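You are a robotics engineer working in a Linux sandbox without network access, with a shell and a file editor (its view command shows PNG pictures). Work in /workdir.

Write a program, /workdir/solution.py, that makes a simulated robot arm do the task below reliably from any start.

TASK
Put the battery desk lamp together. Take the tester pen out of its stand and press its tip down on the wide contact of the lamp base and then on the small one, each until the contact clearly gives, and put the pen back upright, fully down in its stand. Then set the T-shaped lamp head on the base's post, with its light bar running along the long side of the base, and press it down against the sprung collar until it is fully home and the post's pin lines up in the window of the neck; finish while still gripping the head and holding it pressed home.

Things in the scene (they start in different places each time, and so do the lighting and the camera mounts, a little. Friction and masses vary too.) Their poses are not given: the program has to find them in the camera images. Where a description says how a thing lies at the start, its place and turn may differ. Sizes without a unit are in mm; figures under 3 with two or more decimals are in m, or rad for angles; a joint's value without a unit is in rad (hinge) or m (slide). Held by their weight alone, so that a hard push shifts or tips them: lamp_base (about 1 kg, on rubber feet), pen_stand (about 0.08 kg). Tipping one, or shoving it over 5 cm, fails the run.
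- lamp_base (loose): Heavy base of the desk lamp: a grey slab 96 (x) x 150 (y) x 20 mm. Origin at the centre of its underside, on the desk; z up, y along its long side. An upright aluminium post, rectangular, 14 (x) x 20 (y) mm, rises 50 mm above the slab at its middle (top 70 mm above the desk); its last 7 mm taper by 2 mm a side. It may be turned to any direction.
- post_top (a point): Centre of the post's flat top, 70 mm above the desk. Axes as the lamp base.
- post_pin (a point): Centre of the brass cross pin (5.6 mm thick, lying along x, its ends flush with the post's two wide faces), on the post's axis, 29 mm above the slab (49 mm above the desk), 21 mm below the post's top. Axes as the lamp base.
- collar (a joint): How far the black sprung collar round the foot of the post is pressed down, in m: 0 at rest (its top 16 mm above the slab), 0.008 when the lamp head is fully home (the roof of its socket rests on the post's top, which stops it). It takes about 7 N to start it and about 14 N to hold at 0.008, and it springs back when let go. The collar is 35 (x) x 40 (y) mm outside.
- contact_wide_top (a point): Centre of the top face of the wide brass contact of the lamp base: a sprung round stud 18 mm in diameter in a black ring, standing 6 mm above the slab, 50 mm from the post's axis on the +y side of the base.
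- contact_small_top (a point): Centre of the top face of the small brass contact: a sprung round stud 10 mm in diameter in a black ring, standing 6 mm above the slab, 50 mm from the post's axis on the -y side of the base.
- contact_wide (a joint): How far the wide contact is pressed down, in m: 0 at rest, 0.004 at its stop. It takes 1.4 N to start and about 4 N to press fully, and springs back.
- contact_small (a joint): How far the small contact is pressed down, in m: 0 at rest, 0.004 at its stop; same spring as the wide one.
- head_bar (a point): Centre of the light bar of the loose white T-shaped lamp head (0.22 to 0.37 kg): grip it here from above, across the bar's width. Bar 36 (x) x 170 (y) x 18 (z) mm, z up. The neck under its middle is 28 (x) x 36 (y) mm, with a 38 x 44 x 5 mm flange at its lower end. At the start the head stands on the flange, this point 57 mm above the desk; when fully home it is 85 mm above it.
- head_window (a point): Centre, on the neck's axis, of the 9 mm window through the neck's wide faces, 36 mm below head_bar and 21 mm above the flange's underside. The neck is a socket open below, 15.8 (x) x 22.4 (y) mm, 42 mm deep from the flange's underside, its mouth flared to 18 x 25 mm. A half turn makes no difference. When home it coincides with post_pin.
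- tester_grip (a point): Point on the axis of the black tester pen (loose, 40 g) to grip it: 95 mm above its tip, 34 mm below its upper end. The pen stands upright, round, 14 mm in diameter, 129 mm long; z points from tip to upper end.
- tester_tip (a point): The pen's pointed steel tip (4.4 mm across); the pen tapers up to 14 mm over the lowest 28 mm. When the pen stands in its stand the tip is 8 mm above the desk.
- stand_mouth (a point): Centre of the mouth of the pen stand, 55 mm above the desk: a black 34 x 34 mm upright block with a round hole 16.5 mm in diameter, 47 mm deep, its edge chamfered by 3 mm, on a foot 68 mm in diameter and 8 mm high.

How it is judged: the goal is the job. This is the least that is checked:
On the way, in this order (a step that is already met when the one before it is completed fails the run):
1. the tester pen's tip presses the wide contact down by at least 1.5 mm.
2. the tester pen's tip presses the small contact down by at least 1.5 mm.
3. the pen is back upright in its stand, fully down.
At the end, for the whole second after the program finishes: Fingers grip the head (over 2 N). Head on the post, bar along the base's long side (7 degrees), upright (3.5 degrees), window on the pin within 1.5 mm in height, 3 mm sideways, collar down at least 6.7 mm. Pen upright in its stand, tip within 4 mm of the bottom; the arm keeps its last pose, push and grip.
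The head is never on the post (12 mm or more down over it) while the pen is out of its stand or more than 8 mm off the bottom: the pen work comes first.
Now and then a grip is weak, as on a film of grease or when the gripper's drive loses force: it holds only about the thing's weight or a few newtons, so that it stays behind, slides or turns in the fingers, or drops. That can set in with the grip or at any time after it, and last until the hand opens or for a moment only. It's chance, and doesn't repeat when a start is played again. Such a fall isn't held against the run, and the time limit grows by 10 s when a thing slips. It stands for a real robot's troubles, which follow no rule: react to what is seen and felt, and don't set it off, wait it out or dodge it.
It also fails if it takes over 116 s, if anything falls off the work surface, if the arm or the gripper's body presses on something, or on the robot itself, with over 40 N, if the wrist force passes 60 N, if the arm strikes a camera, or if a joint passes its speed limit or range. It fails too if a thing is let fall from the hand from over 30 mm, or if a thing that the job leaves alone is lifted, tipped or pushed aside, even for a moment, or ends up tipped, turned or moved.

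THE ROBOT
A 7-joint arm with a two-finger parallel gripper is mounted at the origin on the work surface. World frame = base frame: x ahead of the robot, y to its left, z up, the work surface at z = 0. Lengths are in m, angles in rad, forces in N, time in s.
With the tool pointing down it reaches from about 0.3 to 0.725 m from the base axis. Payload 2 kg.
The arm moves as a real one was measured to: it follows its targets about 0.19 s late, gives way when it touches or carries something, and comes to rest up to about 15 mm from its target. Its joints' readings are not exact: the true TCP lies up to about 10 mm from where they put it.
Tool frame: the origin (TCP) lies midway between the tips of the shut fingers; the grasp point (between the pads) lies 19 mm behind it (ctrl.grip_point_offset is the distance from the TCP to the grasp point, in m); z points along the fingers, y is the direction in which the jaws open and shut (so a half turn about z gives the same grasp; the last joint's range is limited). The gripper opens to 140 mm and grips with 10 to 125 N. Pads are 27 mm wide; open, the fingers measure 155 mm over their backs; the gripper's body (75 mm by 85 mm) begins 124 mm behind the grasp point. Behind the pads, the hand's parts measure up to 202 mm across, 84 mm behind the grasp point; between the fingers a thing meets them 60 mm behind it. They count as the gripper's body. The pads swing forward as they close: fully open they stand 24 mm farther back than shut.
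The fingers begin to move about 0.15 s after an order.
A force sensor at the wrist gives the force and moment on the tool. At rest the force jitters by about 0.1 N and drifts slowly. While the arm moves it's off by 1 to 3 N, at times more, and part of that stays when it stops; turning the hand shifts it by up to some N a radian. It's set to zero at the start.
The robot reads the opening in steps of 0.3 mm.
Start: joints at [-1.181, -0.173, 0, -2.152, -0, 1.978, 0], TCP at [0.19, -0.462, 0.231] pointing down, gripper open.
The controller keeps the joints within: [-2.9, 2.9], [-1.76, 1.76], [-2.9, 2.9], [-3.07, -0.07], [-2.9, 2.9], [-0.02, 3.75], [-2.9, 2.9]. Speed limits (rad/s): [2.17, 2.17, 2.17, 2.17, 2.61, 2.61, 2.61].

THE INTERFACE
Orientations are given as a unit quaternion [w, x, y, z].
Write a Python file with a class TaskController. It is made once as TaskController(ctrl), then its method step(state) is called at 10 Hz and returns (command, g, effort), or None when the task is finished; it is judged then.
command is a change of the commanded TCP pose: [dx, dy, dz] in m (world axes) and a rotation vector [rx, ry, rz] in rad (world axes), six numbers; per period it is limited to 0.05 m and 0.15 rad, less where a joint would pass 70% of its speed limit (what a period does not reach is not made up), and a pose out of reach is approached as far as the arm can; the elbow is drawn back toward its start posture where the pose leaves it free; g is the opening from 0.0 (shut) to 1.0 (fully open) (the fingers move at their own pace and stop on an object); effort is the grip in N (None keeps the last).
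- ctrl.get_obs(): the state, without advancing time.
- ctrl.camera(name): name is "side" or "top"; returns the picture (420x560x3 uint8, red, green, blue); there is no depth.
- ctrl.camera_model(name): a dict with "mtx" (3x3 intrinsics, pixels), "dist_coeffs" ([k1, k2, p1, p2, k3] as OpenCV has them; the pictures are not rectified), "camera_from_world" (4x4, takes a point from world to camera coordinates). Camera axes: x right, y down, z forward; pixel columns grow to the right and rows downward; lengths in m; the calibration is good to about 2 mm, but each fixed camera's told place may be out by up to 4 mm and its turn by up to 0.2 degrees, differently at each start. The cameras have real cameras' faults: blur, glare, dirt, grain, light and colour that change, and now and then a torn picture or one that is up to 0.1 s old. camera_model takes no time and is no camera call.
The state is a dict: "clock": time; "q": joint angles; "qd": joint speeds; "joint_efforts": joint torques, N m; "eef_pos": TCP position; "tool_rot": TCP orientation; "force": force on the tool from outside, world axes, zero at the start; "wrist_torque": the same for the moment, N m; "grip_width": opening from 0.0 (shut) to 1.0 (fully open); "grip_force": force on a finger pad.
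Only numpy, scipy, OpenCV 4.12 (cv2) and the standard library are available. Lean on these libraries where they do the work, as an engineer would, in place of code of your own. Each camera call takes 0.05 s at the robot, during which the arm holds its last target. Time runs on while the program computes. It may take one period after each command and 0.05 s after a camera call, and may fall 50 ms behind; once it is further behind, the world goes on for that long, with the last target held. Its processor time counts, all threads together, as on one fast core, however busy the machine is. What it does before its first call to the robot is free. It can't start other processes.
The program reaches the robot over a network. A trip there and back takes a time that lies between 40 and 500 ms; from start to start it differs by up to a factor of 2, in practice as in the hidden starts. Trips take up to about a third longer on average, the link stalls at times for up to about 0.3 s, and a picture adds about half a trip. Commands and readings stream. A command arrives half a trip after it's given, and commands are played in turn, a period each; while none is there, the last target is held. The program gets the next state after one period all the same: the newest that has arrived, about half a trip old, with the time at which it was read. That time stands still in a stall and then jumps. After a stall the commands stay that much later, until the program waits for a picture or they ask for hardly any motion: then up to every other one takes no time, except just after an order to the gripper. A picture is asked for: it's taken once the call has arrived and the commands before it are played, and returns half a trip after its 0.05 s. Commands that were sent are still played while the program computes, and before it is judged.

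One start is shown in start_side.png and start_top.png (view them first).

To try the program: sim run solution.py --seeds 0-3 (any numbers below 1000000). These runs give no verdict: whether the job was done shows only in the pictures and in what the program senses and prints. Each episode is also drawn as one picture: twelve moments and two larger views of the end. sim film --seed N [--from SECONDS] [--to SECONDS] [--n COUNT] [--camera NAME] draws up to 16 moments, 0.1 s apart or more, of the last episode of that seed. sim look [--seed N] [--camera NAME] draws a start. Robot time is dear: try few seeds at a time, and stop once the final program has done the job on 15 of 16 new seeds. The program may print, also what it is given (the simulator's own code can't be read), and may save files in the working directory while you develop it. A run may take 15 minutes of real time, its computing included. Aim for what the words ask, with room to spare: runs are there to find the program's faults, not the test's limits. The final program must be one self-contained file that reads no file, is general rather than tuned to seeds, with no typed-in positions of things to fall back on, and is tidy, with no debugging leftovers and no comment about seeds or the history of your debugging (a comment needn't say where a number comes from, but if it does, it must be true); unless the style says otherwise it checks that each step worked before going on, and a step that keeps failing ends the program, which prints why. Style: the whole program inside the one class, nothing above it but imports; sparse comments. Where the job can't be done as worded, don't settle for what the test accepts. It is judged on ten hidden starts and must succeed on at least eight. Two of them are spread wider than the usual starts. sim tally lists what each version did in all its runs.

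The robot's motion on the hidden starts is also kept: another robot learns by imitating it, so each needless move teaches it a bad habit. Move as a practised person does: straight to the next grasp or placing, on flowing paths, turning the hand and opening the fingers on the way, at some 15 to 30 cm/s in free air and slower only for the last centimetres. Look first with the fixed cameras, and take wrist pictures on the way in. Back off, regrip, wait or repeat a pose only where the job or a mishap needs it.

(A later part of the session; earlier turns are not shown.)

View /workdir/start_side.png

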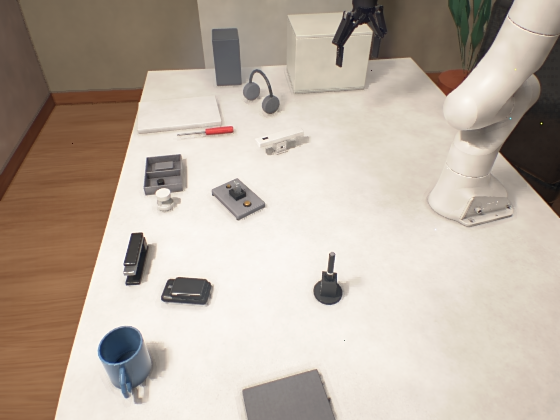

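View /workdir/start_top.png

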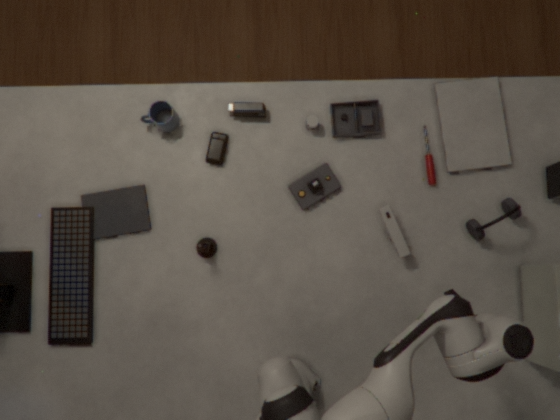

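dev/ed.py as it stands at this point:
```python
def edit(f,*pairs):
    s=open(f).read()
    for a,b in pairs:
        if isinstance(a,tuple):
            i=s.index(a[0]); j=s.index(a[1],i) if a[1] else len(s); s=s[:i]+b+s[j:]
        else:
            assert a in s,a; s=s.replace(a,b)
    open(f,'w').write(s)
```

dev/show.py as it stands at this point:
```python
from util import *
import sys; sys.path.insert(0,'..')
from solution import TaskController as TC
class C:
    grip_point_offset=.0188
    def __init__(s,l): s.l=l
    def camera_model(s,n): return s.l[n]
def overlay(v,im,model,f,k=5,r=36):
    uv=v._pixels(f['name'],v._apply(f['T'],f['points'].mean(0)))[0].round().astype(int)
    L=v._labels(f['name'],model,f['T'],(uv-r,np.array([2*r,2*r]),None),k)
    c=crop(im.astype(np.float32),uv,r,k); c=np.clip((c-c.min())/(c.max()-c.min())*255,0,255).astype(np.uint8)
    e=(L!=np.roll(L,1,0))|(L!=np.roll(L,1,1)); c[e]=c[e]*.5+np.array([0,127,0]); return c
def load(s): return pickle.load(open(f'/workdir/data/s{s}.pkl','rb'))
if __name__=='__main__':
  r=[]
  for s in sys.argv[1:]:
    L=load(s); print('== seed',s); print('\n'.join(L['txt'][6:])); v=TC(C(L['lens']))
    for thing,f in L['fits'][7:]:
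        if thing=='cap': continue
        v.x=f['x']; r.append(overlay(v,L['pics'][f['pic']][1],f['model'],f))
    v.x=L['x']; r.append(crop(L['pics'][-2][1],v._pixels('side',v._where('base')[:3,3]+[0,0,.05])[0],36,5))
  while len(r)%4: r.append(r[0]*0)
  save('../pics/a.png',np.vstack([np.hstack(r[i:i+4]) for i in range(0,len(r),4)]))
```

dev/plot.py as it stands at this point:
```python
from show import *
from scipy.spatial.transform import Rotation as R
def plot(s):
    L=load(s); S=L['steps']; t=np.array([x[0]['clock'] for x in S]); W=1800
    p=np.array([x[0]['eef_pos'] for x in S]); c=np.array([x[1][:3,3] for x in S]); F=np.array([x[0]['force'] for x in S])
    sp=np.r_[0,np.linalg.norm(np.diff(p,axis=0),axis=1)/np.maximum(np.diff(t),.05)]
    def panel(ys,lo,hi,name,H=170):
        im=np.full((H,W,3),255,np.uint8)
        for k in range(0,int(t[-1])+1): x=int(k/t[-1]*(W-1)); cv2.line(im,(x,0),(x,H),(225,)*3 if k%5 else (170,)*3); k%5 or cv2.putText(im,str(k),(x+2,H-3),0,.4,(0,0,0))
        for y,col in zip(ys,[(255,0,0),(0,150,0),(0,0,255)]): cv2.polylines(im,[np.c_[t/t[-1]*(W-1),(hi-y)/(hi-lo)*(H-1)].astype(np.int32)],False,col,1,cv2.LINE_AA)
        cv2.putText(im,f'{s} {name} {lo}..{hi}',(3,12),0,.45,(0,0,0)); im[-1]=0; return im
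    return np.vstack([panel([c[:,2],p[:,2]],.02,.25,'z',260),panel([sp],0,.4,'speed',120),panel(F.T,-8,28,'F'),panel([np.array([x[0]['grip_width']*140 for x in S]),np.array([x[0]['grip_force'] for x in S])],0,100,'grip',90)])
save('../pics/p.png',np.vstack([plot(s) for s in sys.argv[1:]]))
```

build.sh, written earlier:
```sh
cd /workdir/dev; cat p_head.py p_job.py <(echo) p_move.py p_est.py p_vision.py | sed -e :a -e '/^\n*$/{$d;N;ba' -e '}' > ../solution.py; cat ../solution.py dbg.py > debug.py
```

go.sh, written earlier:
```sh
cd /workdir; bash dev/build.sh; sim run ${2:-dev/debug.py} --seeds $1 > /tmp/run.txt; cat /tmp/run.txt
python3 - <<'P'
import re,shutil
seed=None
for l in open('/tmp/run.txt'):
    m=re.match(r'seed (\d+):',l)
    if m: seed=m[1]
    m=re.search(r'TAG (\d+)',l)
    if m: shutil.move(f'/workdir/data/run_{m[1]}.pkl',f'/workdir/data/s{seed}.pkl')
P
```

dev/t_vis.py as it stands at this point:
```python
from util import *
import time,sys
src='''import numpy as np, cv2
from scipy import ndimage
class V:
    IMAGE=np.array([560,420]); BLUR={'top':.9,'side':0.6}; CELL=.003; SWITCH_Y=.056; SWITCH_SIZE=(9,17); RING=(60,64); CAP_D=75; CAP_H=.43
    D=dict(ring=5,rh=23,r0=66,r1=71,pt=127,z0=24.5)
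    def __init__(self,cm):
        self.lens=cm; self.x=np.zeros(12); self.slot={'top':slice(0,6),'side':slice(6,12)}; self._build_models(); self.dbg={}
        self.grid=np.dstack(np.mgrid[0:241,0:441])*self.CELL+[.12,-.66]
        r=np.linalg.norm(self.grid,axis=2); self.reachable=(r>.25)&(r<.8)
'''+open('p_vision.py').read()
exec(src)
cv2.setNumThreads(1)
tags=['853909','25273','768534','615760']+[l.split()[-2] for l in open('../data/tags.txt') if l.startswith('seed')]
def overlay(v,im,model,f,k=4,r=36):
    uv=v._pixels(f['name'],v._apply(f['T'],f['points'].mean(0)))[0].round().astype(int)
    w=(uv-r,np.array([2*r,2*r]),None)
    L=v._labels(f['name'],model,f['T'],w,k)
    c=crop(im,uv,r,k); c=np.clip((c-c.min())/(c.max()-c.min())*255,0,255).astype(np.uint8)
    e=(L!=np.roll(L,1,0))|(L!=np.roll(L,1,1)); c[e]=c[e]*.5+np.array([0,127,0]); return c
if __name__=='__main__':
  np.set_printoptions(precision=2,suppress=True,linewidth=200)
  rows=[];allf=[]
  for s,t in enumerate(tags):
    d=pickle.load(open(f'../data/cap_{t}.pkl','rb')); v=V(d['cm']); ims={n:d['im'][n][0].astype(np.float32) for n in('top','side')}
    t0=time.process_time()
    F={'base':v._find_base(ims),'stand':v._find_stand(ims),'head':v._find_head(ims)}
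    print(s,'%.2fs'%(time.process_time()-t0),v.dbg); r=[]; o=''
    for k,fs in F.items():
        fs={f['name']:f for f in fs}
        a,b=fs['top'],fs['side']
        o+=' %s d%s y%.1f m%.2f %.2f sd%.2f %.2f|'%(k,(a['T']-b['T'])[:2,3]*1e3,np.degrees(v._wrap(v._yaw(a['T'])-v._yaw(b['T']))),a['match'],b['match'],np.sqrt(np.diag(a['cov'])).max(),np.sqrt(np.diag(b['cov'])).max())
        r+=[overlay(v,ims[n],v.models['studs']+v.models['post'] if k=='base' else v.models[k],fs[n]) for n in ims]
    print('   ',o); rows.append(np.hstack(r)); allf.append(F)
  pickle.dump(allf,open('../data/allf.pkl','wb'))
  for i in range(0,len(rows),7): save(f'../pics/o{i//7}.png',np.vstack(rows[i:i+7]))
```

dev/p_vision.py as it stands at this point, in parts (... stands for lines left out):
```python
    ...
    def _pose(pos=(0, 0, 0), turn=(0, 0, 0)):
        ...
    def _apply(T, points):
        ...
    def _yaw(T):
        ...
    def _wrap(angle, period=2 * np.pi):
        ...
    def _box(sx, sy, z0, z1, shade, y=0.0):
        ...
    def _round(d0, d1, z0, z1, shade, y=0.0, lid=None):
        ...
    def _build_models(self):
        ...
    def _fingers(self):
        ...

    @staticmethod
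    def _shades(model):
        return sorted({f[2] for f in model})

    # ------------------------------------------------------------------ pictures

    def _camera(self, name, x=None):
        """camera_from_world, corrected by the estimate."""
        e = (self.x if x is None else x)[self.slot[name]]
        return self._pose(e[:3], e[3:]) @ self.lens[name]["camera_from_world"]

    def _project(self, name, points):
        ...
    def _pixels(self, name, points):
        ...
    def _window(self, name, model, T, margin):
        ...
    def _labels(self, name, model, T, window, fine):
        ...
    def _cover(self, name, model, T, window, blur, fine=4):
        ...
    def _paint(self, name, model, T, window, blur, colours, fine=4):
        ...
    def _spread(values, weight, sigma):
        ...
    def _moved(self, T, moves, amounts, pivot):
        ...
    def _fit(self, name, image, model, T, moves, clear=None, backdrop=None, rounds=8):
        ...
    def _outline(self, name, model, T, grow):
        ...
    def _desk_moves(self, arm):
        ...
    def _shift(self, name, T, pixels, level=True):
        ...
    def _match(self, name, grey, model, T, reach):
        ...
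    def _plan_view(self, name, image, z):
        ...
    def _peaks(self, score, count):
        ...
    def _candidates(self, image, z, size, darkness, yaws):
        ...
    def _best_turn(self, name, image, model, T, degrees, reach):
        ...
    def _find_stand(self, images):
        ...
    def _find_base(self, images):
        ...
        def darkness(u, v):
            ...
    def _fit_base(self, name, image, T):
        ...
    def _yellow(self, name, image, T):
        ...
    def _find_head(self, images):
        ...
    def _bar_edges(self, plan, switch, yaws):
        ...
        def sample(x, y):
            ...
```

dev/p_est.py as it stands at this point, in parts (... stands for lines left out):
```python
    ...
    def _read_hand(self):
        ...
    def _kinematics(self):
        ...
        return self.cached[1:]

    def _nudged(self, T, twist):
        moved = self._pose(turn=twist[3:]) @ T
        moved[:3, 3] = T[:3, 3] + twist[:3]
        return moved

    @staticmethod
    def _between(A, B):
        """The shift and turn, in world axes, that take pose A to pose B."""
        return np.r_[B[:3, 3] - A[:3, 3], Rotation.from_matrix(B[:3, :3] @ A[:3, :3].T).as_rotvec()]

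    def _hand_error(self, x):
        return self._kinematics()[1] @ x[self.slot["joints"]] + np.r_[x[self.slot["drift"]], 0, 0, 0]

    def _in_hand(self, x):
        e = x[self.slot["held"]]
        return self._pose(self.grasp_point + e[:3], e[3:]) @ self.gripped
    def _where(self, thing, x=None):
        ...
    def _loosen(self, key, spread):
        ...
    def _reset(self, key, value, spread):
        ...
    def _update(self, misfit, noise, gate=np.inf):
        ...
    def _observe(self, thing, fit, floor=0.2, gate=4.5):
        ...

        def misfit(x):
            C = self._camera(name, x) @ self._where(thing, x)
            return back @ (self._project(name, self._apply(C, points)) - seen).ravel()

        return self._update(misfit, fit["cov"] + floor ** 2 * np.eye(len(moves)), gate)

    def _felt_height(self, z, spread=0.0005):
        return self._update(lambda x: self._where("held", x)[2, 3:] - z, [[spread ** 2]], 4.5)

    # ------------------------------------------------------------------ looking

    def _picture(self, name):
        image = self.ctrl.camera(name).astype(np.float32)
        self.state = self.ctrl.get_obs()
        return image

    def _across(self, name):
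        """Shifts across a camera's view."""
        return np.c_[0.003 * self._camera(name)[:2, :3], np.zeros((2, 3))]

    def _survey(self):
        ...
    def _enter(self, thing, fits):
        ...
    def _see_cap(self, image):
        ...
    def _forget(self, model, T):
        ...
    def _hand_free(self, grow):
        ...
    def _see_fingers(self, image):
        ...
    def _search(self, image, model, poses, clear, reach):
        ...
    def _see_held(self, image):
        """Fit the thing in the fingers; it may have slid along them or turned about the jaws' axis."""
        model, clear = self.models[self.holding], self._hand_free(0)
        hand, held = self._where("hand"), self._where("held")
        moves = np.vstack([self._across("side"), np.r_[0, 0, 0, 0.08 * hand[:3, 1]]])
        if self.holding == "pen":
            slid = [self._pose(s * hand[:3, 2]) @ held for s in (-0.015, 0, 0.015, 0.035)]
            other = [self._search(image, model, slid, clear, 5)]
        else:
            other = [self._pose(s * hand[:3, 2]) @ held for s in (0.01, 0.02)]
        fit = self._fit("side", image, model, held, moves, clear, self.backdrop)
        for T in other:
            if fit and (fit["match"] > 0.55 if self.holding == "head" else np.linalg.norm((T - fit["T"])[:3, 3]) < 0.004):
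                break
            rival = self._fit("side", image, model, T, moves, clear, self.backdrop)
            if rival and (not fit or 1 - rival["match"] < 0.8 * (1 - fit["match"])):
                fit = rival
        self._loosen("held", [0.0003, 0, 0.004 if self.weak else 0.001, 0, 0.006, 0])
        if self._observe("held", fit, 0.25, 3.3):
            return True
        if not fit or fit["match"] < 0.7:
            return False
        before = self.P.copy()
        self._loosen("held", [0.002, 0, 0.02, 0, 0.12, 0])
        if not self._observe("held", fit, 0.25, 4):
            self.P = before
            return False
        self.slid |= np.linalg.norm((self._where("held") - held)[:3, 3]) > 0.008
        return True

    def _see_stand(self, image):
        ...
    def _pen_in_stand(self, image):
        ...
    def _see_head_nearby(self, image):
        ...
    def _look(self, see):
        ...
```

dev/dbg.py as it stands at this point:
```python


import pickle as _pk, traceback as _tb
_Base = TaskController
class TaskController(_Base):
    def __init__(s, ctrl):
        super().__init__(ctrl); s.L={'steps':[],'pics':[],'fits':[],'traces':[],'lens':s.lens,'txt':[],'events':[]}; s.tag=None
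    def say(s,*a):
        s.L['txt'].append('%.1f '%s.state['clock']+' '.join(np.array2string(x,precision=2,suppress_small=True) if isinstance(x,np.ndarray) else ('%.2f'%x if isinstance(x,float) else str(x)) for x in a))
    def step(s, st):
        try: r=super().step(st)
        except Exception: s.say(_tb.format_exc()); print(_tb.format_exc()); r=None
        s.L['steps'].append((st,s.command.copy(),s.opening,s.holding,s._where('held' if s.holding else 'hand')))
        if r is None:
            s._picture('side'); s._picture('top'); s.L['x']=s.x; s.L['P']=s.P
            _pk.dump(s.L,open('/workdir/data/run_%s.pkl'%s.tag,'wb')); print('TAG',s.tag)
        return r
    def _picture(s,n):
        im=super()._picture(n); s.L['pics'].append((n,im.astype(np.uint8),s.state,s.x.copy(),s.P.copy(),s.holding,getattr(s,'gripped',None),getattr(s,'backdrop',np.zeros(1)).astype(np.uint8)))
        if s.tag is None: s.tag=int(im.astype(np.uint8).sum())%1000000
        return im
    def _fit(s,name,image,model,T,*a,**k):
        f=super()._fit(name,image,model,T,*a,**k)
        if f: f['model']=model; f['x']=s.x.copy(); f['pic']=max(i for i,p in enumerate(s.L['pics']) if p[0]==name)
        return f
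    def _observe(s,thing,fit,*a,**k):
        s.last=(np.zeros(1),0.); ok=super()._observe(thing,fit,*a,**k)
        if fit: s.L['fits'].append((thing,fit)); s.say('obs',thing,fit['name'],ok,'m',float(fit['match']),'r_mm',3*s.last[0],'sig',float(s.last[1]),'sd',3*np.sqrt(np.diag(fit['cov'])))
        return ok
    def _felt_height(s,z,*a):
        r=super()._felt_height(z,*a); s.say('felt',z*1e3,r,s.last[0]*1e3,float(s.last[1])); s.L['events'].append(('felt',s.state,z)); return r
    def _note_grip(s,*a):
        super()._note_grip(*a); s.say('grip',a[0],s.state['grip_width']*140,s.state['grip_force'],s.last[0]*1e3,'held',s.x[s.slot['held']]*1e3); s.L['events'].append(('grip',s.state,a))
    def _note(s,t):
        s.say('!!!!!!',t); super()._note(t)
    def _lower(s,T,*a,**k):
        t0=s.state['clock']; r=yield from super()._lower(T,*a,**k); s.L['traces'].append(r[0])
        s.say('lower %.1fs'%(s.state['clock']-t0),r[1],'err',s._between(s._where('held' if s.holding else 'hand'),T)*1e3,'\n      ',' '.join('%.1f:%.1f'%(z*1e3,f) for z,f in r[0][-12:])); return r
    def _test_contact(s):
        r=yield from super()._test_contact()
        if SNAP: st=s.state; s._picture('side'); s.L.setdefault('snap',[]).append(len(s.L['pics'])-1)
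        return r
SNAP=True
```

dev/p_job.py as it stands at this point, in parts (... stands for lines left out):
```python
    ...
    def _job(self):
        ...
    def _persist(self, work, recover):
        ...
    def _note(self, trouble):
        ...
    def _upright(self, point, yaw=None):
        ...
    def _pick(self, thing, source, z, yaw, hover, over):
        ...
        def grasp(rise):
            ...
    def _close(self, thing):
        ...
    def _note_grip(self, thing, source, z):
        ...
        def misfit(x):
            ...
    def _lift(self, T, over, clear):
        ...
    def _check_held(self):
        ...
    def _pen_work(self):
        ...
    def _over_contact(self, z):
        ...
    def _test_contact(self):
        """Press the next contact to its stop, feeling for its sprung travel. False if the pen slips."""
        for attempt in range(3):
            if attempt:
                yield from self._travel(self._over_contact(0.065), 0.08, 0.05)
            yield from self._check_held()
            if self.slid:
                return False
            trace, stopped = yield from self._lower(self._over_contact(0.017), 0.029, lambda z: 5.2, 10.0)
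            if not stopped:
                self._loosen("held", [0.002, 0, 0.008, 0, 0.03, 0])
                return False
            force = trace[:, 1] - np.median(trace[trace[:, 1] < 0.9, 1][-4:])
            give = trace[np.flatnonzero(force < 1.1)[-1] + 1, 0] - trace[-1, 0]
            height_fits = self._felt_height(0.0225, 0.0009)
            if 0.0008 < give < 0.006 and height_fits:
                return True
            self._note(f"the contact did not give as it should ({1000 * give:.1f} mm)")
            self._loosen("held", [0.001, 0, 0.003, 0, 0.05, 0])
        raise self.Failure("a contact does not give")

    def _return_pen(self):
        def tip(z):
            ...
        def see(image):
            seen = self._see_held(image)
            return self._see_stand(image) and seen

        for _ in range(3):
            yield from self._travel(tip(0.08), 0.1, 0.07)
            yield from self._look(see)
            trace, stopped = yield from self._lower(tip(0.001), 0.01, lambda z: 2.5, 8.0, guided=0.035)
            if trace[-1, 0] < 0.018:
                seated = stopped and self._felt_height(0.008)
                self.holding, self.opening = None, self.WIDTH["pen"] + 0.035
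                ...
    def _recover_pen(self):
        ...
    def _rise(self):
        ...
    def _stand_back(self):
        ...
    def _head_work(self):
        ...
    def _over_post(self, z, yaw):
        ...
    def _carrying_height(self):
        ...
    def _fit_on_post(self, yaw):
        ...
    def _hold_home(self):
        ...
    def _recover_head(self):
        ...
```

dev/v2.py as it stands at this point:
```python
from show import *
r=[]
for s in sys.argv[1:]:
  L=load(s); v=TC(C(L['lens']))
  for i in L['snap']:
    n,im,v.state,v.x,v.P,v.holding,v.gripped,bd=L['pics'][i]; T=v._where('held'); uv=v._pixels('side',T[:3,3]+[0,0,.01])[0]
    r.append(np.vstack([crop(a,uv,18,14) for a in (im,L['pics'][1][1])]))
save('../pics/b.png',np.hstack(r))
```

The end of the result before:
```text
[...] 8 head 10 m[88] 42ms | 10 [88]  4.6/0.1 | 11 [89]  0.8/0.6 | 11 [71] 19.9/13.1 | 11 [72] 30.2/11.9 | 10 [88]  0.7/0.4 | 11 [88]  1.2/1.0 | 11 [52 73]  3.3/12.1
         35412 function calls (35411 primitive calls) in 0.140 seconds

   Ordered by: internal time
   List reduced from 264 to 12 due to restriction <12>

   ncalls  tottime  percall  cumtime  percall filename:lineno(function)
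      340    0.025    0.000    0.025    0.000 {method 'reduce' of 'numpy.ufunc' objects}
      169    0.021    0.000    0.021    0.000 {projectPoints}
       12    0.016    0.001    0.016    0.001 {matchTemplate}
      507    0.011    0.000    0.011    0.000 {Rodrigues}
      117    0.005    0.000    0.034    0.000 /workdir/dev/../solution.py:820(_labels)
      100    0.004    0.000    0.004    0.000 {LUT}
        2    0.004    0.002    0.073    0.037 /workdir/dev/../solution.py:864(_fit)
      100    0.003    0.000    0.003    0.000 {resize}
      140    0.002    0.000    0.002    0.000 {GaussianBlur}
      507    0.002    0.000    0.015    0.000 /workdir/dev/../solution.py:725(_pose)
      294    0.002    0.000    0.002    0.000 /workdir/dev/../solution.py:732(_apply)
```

```bash
cd /workdir/dev; python3 - <<'E'
from ed import edit
import re
edit('p_vision.py',('"cov": 30','"cov": 15'),("    def _camera(","    @staticmethod\n    def _grey(image):\n        return cv2.cvtColor(image, cv2.COLOR_RGB2GRAY)\n\n    def _camera("))
for f in('p_vision.py','p_est.py'):
    s=open(f).read(); s=re.sub(r"(image|images\[n\]|\ba)\.mean\(2\)",r"self._grey(\1)",s); open(f,'w').write(s)
edit('p_est.py',('fit["match"] > 0.55 if','fit["match"] > 0.74 if'),('if not fit or fit["match"] < 0.7:','if not fit or fit["match"] < 0.75:'),
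(("    def _felt_height","    # ---"),'''    def _felt_height(self, z, spread=0.0005):
        """Take in a touch at a known height; a surprise is put down to the thing having slid in the fingers."""
        def misfit(x):
            return self._where("held", x)[2, 3:] - z

        if not self._update(misfit, [[spread ** 2]], 3.0):
            self._loosen("held", [0, 0, 0.01, 0, 0, 0])
            self._update(misfit, [[spread ** 2]])

'''))
edit('p_job.py',("            height_fits = self._felt_height(0.0225, 0.0009)\n            if 0.0008 < give < 0.006 and height_fits:","            if trace[-1, 0] < 0.034:\n                self._felt_height(0.0225, 0.0009)\n            if 0.0008 < give < 0.006:"),
("                seated = stopped and self._felt_height(0.008)\n","                seated = stopped and abs(trace[-1, 0] - 0.008) < 0.004\n"))
edit('dbg.py',("SNAP=True\n",'''SNAP=False
'''))
E
cat > drop.py <<'E'
_B2=TaskController
class TaskController(_B2):
    def __init__(s,c):
        super().__init__(c); s.dropped=False
        if WHAT=='head': s.untested=[]
        s.after=np.random.default_rng().uniform(*WHEN)
    def step(s,st):
        r=super().step(st)
        if r is not None and s.holding==WHAT and not s.dropped and st['clock']>s.closed_at+s.after:
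            if not hasattr(s,'t0'): s.t0=st['clock']; print('drop after',s.after)
            if st['clock']<s.t0+.45: return r[0],(s.WIDTH[WHAT]+.0035)/.14,r[2]
            s.dropped=True
        return r
E
cat > godrop.sh <<'E'
cd /workdir/dev; bash build.sh; (cat debug.py; echo "WHAT='$1'; WHEN=($3)"; cat drop.py) > debug2.py; bash go.sh $2 dev/debug2.py | grep -v -e drawn -e printed -e TAG
E
cat > end.py <<'E'
from show import *
r=[]
for s in sys.argv[1:]:
    L=load(s); r.append(np.hstack([L['pics'][-1][1][80:330,110:490],L['pics'][-2][1][100:350,100:440]]))
if len(r)%2: r.append(r[0]*0)
save('../pics/b.png',cv2.resize(np.vstack([np.hstack(r[i:i+2]) for i in range(0,len(r),2)]),None,fx=1.3,fy=1.3,interpolation=cv2.INTER_CUBIC))
E
bash godrop.sh pen 9-12 0.6,2.2; bash godrop.sh head 13-18 0.4,1.8; python3 end.py 9 10 11 12 13 14 15 16 17 18
```

View /workdir/pics/b.png

```text
seed 9: ran (19.55 s, 1.15 s of it while the program computed)
  peaks (forces smoothed over 0.04 s; joint_speed as a share of its limit): {'wrist_N': 2.62, 'joint_speed': 0.29}
    drop after 0.8039559566394894
    7.6 s: the pen has left the fingers
    13.4 s: the fingers missed the pen
    Stopped at 17.6 s: the pen has fallen
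seed 10: ran (17.18 s, 0.45 s of it while the program computed)
  peaks (forces smoothed over 0.04 s; joint_speed as a share of its limit): {'wrist_N': 1.66, 'joint_speed': 0.32}
    drop after 1.219932533963871
    10.0 s: the pen has left the fingers
    Stopped at 15.0 s: the pen has fallen
seed 11: ran (37.93 s, 1.12 s of it while the program computed)
  peaks (forces smoothed over 0.04 s; joint_speed as a share of its limit): {'wrist_N': 20.73, 'joint_speed': 0.39}
    drop after 1.5568918426849305
    7.1 s: the grip on the pen is weak
seed 12: ran (47.42 s, 1.52 s of it while the program computed)
  peaks (forces smoothed over 0.04 s; joint_speed as a share of its limit): {'wrist_N': 23.82, 'joint_speed': 0.33}
    drop after 1.8307190233387933
    10.5 s: the grip on the pen is weak
    14.8 s: the grip on the pen is weak
4 run
seed 13: ran (17.22 s, 1.81 s of it while the program computed)
  peaks (forces smoothed over 0.04 s; joint_speed as a share of its limit): {'wrist_N': 7.41, 'joint_speed': 0.29}
    drop after 1.4898770714935239
    9.0 s: the head cannot be made out in the hand; going on by touch
    9.5 s: the head has left the fingers
    Stopped at 14.9 s: the head has fallen over
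seed 14: ran (15.92 s, 1.27 s of it while the program computed)
  peaks (forces smoothed over 0.04 s; joint_speed as a share of its limit): {'wrist_N': 7.79, 'joint_speed': 0.44}
    drop after 0.9028798539360159
    9.0 s: the head has left the fingers
    Stopped at 13.7 s: the head has fallen over
seed 15: ran (18.72 s, 1.33 s of it while the program computed)
  peaks (forces smoothed over 0.04 s; joint_speed as a share of its limit): {'wrist_N': 6.33, 'joint_speed': 0.6}
    drop after 1.093876355831242
    10.5 s: the head has left the fingers
    Stopped at 16.2 s: the head has fallen over
seed 16: ran (20.16 s, 1.21 s of it while the program computed)
  peaks (forces smoothed over 0.04 s; joint_speed as a share of its limit): {'wrist_N': 22.54, 'joint_speed': 0.35}
    drop after 0.5221607081809312
    6.5 s: the head has left the fingers
seed 17: ran (30.63 s, 1.0 s of it while the program computed)
  peaks (forces smoothed over 0.04 s; joint_speed as a share of its limit): {'wrist_N': 21.27, 'joint_speed': 0.27}
    drop after 1.1238337624533106
    18.8 s: the grip on the head is weak
seed 18: ran (21.4 s, 1.35 s of it while the program computed)
  peaks (forces smoothed over 0.04 s; joint_speed as a share of its limit): {'wrist_N': 7.63, 'joint_speed': 0.33}
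    drop after 1.0882998081393023
    9.4 s: the head has left the fingers
    14.0 s: the fingers missed the head
    Stopped at 19.1 s: the head has fallen over
6 run
```

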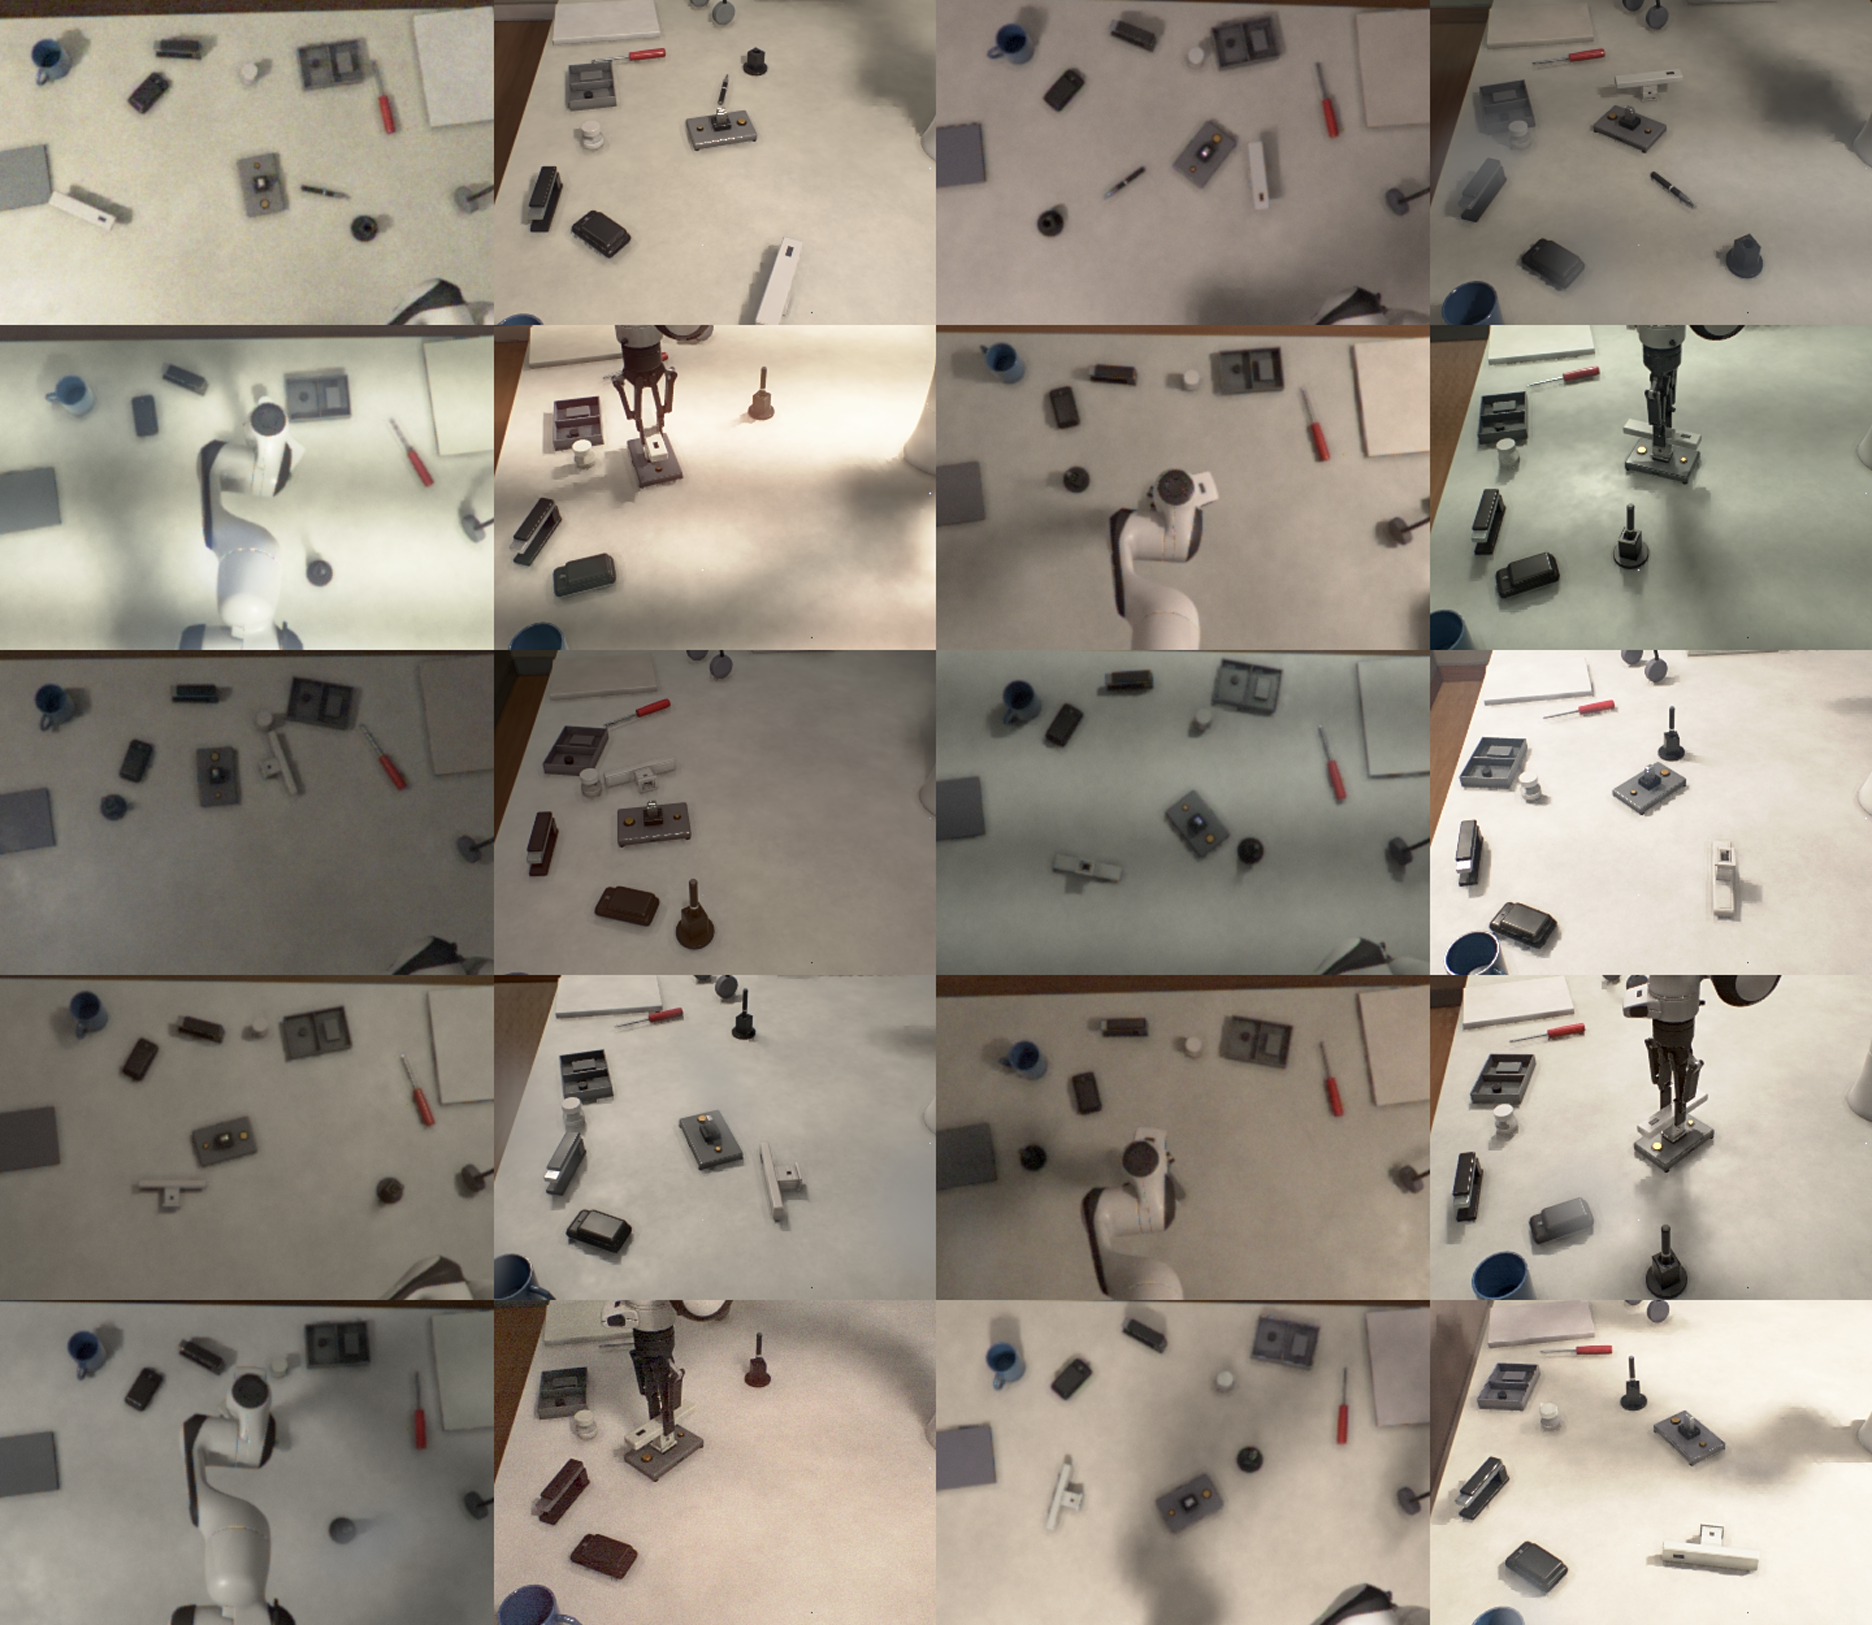

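```bash
cd /workdir/dev; python3 show.py 17 18 16 | cut -c1-190; python3 show.py 12 11 | grep -v obs | cut -c1-190 | head -70; python3 plot.py 17 12 11
```

View /workdir/pics/p.png

```text
== seed 17
0.7 obs cap top True m 0.99 r_mm [-2.09 -3.05] sig 0.73 sd [0.23 0.17]
5.8 obs hand side True m 0.94 r_mm [-8.34 -4.97] sig 2.00 sd [0.51 0.55]
7.0 lower 1.2s False err [ 2.62  1.97 -3.15 16.68  5.24 13.87] 
       80.8:-0.1 80.8:-0.2 80.8:-0.0 80.8:0.1 80.7:0.2 80.5:0.4 78.4:0.7 72.2:0.9 64.3:0.3 55.2:-0.9 46.7:-0.8 41.3:-0.8
7.7 grip head 32.83 82.02 [ 0.29 -3.07  0.43  8.24] held [ 0.18 -0.02  1.85  0.12  6.41  0.  ]
18.8 lower 10.0s False err [-3.31 -0.88 -9.66 -6.12  4.8  10.88] 
       9.7:3.2 9.7:3.1 9.7:3.2 9.7:3.3 9.7:3.3 9.7:3.5 9.7:3.1 9.7:3.3 9.7:3.3 9.7:3.5 9.7:3.6 9.7:3.4
18.8 !!!!!! the grip on the head is weak
20.7 lower 0.7s False err [ 0.75 -0.76 -6.49 -1.22  4.75  9.03] 
       47.5:0.0 47.5:-0.1 47.5:-0.0 47.5:0.1 47.5:0.1 47.5:0.3 47.1:0.7 44.7:-0.0
21.4 grip head 32.83 81.57 [ 0.3   0.19  2.79 -5.2 ] held [-0.02 -0.    2.72  0.01 -5.02  0.  ]
23.9 obs held side True m 0.83 r_mm [ 2.63 -0.25  0.23] sig 1.36 sd [0.4  0.51 0.44]
27.8 lower 3.9s True err [ 0.39  0.24 -4.73 -8.75  5.16 15.9 ] 
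       35.5:7.6 35.4:7.9 34.8:8.4 33.5:9.2 32.3:9.8 31.1:11.2 30.1:11.6 29.0:12.6 28.0:13.6 27.8:16.3 27.8:17.3 27.7:19.0
== seed 18
0.5 obs cap top True m 0.99 r_mm [-4.52 -4.23] sig 1.19 sd [0.21 0.19]
5.7 obs hand side True m 0.94 r_mm [-6.57 -0.52] sig 1.44 sd [0.44 0.52]
6.7 lower 1.0s False err [ 1.34  1.74 -6.48 -0.52  1.71 -2.58] 
       85.7:0.0 86.0:-0.2 86.1:-0.2 86.1:0.1 85.5:0.4 82.7:0.4 76.1:0.2 68.5:-0.3 60.4:0.4 50.9:-0.4 44.7:-0.1
7.2 grip head 33.11 81.83 [-0.33  0.22  1.24 -5.  ] held [ 0.67  0.    0.98 -0.01 -4.51  0.  ]
9.4 !!!!!! the head has left the fingers
12.2 obs hand side True m 0.93 r_mm [ 0.77 -1.28] sig 0.88 sd [0.47 0.78]
13.2 lower 1.0s False err [  0.64   1.05  -6.05  -5.82   0.37 -11.13] 
       122.4:0.0 122.4:0.3 122.4:0.2 122.4:0.2 121.8:0.3 118.7:0.3 111.3:-0.3 103.2:-0.3 94.2:-0.1 85.8:-0.5 80.3:-0.2
14.0 !!!!!! the fingers missed the head
19.1 obs head top False m 0.23 r_mm [0.] sig 0.00 sd [1.12 1.08 1.73]
== seed 16
0.5 obs cap top True m 0.86 r_mm [-3.44  1.16] sig 0.78 sd [0.59 0.82]
4.0 obs hand side True m 0.94 r_mm [-0.1  -5.06] sig 1.16 sd [0.6 1.4]
4.9 lower 0.9s False err [ 1.8   1.07 -6.87  7.79 -6.59 -9.08] 
       82.7:0.0 82.9:-0.3 82.9:-0.3 82.8:0.3 81.9:0.7 77.7:0.6 71.2:0.5 61.2:-0.0 52.2:-0.7 45.1:-0.6
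5.4 grip head 32.83 82.13 [ -0.23  -2.51   1.08 -10.13] held [ -0.99  -0.01   1.4    0.07 -10.01   0.  ]
6.5 !!!!!! the head has left the fingers
7.8 obs head side True m 0.90 r_mm [-0.  0.  0.] sig 0.00 sd [0.45 0.71 0.6 ]
9.6 obs hand side True m 0.82 r_mm [-0.59 -4.89] sig 2.06 sd [0.91 1.72]
10.5 lower 0.9s False err [  0.84   0.19  -7.88   4.13  -3.43 -17.75] 
       83.7:0.0 84.1:-0.0 84.1:-0.4 84.0:0.3 83.3:0.2 79.6:-0.1 72.5:0.1 63.1:-0.2 54.4:-0.6 46.1:-0.5
11.0 grip head 32.83 81.59 [ 0.97 -1.25  1.84 -5.26] held [-1.36  0.    1.74 -0.02 -5.14  0.  ]
14.5 obs held side True m 0.91 r_mm [-2.53  3.54 -0.27] sig 1.27 sd [0.51 0.43 0.4 ]
17.8 lower 3.3s True err [-1.59 -0.14 -5.44  1.6   7.58 -5.47] 
       52.4:0.1 48.3:-0.0 42.8:-0.1 37.6:-0.6 35.2:7.1 35.3:7.8 34.1:9.1 31.8:11.3 29.8:12.5 28.5:17.4 28.5:17.6 28.4:19.8
== seed 12
7.9 lower 1.3s False err [ 0.21  1.   -6.16 18.79  4.77 -8.15] 
       149.1:0.1 149.1:-0.0 149.0:0.0 148.2:0.6 145.9:0.5 140.1:0.7 132.7:0.7 122.1:-0.1 112.1:-0.2 102.9:-0.3 97.2:-0.6 90.4:-0.3
8.5 grip pen 11.89 58.24 [  1.41  -2.38   0.6  -24.37] held [ -0.74   0.01   0.35  -0.05 -22.42   0.  ]
10.5 lower 0.9s False err [ 0.28  1.08 -6.66 -0.85  0.75 11.55] 
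       20.9:0.0 20.8:-0.2 20.6:-0.1 20.5:-0.3 20.3:0.2 20.1:-0.1 19.9:0.0 18.5:0.1 16.4:0.2 14.7:-0.0
10.5 !!!!!! the grip on the pen is weak
12.0 lower 0.3s False err [ 0.94  0.51 -5.55 -0.53 -3.3  11.23] 
       89.8:0.0 89.8:0.1 89.8:0.4 89.7:0.0
12.6 grip pen 11.60 58.34 [-0.36  0.08  5.64  1.25] held [ 0.02 -0.01  5.54  0.05  1.11  0.  ]
14.8 lower 1.0s False err [ 1.43  0.31 -4.67 -0.89 -4.09  4.23] 
       36.2:0.0 36.1:-0.5 36.1:-0.7 36.0:-0.2 36.0:0.1 36.0:0.4 35.0:0.2 30.2:0.2 23.6:-0.1 17.1:-0.1 12.7:-0.3
14.8 !!!!!! the grip on the pen is weak
16.6 lower 0.6s False err [-0.32  0.01 -7.59 -1.98 -1.07 11.38] 
       92.8:0.0 92.8:0.0 92.8:-0.1 92.8:0.1 92.8:0.0 92.8:0.2 91.8:0.3
17.2 grip pen 11.89 58.32 [ 0.2  -0.2   2.89  1.86] held [-0.44  0.    2.84 -0.02  1.64  0.  ]
22.6 lower 2.4s True err [-0.84 -0.34 -5.33 -3.46  2.42  2.1 ] 
       30.7:-0.7 29.6:-0.0 28.9:-0.5 27.9:-0.0 26.4:1.2 25.5:1.4 25.0:2.0 24.5:2.5 23.5:3.0 22.8:3.6 22.4:5.1 22.3:5.6
22.6 felt 22.50 None [-0.17] 0.10
27.1 lower 2.3s True err [-1.1   0.49 -5.22 -6.21  3.    0.49] 
       34.9:-0.6 31.9:-0.5 30.4:0.1 29.3:-0.1 28.1:-0.1 26.5:0.7 25.5:1.7 24.9:2.3 24.3:2.3 23.5:3.2 22.5:3.5 22.2:5.6
27.1 felt 22.50 None [-0.28] 0.17
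31.8 lower 2.0s True err [-0.68  1.39 -7.74  3.12 -2.53 -2.1 ] 
       56.4:0.2 48.3:-0.3 40.6:-0.3 31.7:-0.7 23.1:0.2 17.2:-0.3 14.0:0.4 12.5:0.5 11.7:0.4 11.0:0.5 9.9:0.4 8.7:3.4
37.4 lower 1.1s False err [-0.03 -1.1  -6.92 -0.74  0.01  8.46] 
       86.3:0.0 86.3:-0.3 86.4:-0.1 86.4:-0.3 86.4:-0.1 85.9:0.4 82.8:0.5 77.7:0.2 68.2:0.4 59.4:-0.8 52.6:-0.7 45.1:-0.7
38.0 grip head 32.83 81.68 [0.98 0.06 1.43 0.51] held [ 0.18  0.01  1.38 -0.08  0.56  0.  ]
44.5 lower 3.7s True err [ 0.09  0.34 -4.82  2.49  5.27 12.73] 
       43.0:0.2 39.4:-0.2 35.1:6.8 35.0:7.4 34.6:8.1 33.4:8.7 31.8:10.4 30.2:11.2 28.7:12.5 27.9:17.0 27.9:17.5 27.8:19.2
== seed 11
4.9 lower 1.2s False err [ 0.86 -0.82 -5.84  2.6   0.67 -7.04] 
       155.8:-0.0 155.8:0.4 155.5:0.5 153.9:0.8 149.3:0.6 141.6:-0.7 131.7:-0.1 122.4:0.0 113.2:-0.1 105.1:-0.3 97.0:-0.3 90.0:-0.4
5.4 grip pen 12.17 58.26 [ 0.52  0.74 -1.61 -2.37] held [ 0.75  0.01 -1.73 -0.07 -1.98  0.  ]
7.1 lower 0.7s False err [ 1.4  -0.16 -6.96  1.85 -0.24 -6.4 ] 
       17.4:0.0 17.5:0.2 17.6:-0.0 17.6:-0.1 17.7:0.2 17.3:0.5 16.2:0.2 15.0:0.1
7.1 !!!!!! the grip on the pen is weak
8.5 lower 0.3s False err [-0.99  0.72 -6.32  4.7   5.92 -7.43] 
       90.4:0.0 90.5:-0.3 90.5:0.0 90.5:-0.2
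9.0 grip pen 11.60 58.32 [ 1.01 -1.    5.77 -5.11] held [-0.74  0.01  5.66 -0.14 -4.64  0.  ]
14.4 lower 2.5s True err [-0.42  3.18 -4.21 26.67 -1.8  -2.65] 
       31.7:0.2 31.7:0.2 31.3:0.2 30.0:0.6 28.0:0.3 25.9:0.3 24.3:1.8 23.9:2.3 23.4:3.0 22.6:3.3 21.7:3.9 21.2:5.9
14.4 felt 22.50 None [-1.29] 0.72
18.4 lower 2.1s True err [ -0.36   1.4   -5.41  23.21   1.15 -12.31] 
       38.5:0.0 34.3:-0.1 31.9:-0.1 30.5:0.0 29.1:0.0 27.3:0.3 25.8:2.0 25.2:2.3 24.7:2.5 23.8:2.9 22.9:3.8 22.4:5.7
18.4 felt 22.50 None [-0.09] 0.06
23.0 lower 1.8s True err [ 2.29  3.18 -8.12 -2.25  1.27  8.55] 
       66.2:0.5 58.6:0.0 50.1:0.1 41.9:0.2 31.8:-0.6 24.4:-1.0 19.1:-1.2 15.1:-0.6 12.7:-0.3 11.0:0.3 9.5:0.3 9.1:4.2
28.0 lower 1.0s False err [ 2.14  0.75 -5.66  0.2  -2.68 -5.93] 
       86.6:0.0 86.8:-0.1 86.8:-0.1 86.8:-0.1 85.9:0.4 82.4:0.6 75.8:0.3 67.8:0.4 58.0:-0.3 50.6:-0.2 43.9:-0.7
28.5 grip head 33.11 81.49 [ 0.52 -0.27  1.18 -3.16] held [-0.3   0.01  1.02 -0.04 -3.14  0.  ]
35.5 lower 4.0s True err [  0.42   0.66  -4.24 -16.16   6.43  17.24] 
       53.5:0.6 48.9:0.0 43.4:0.4 38.6:-0.1 34.6:6.7 34.5:7.5 33.9:8.2 32.5:9.4 31.0:10.4 29.6:11.5 28.4:12.2 27.2:18.1
```

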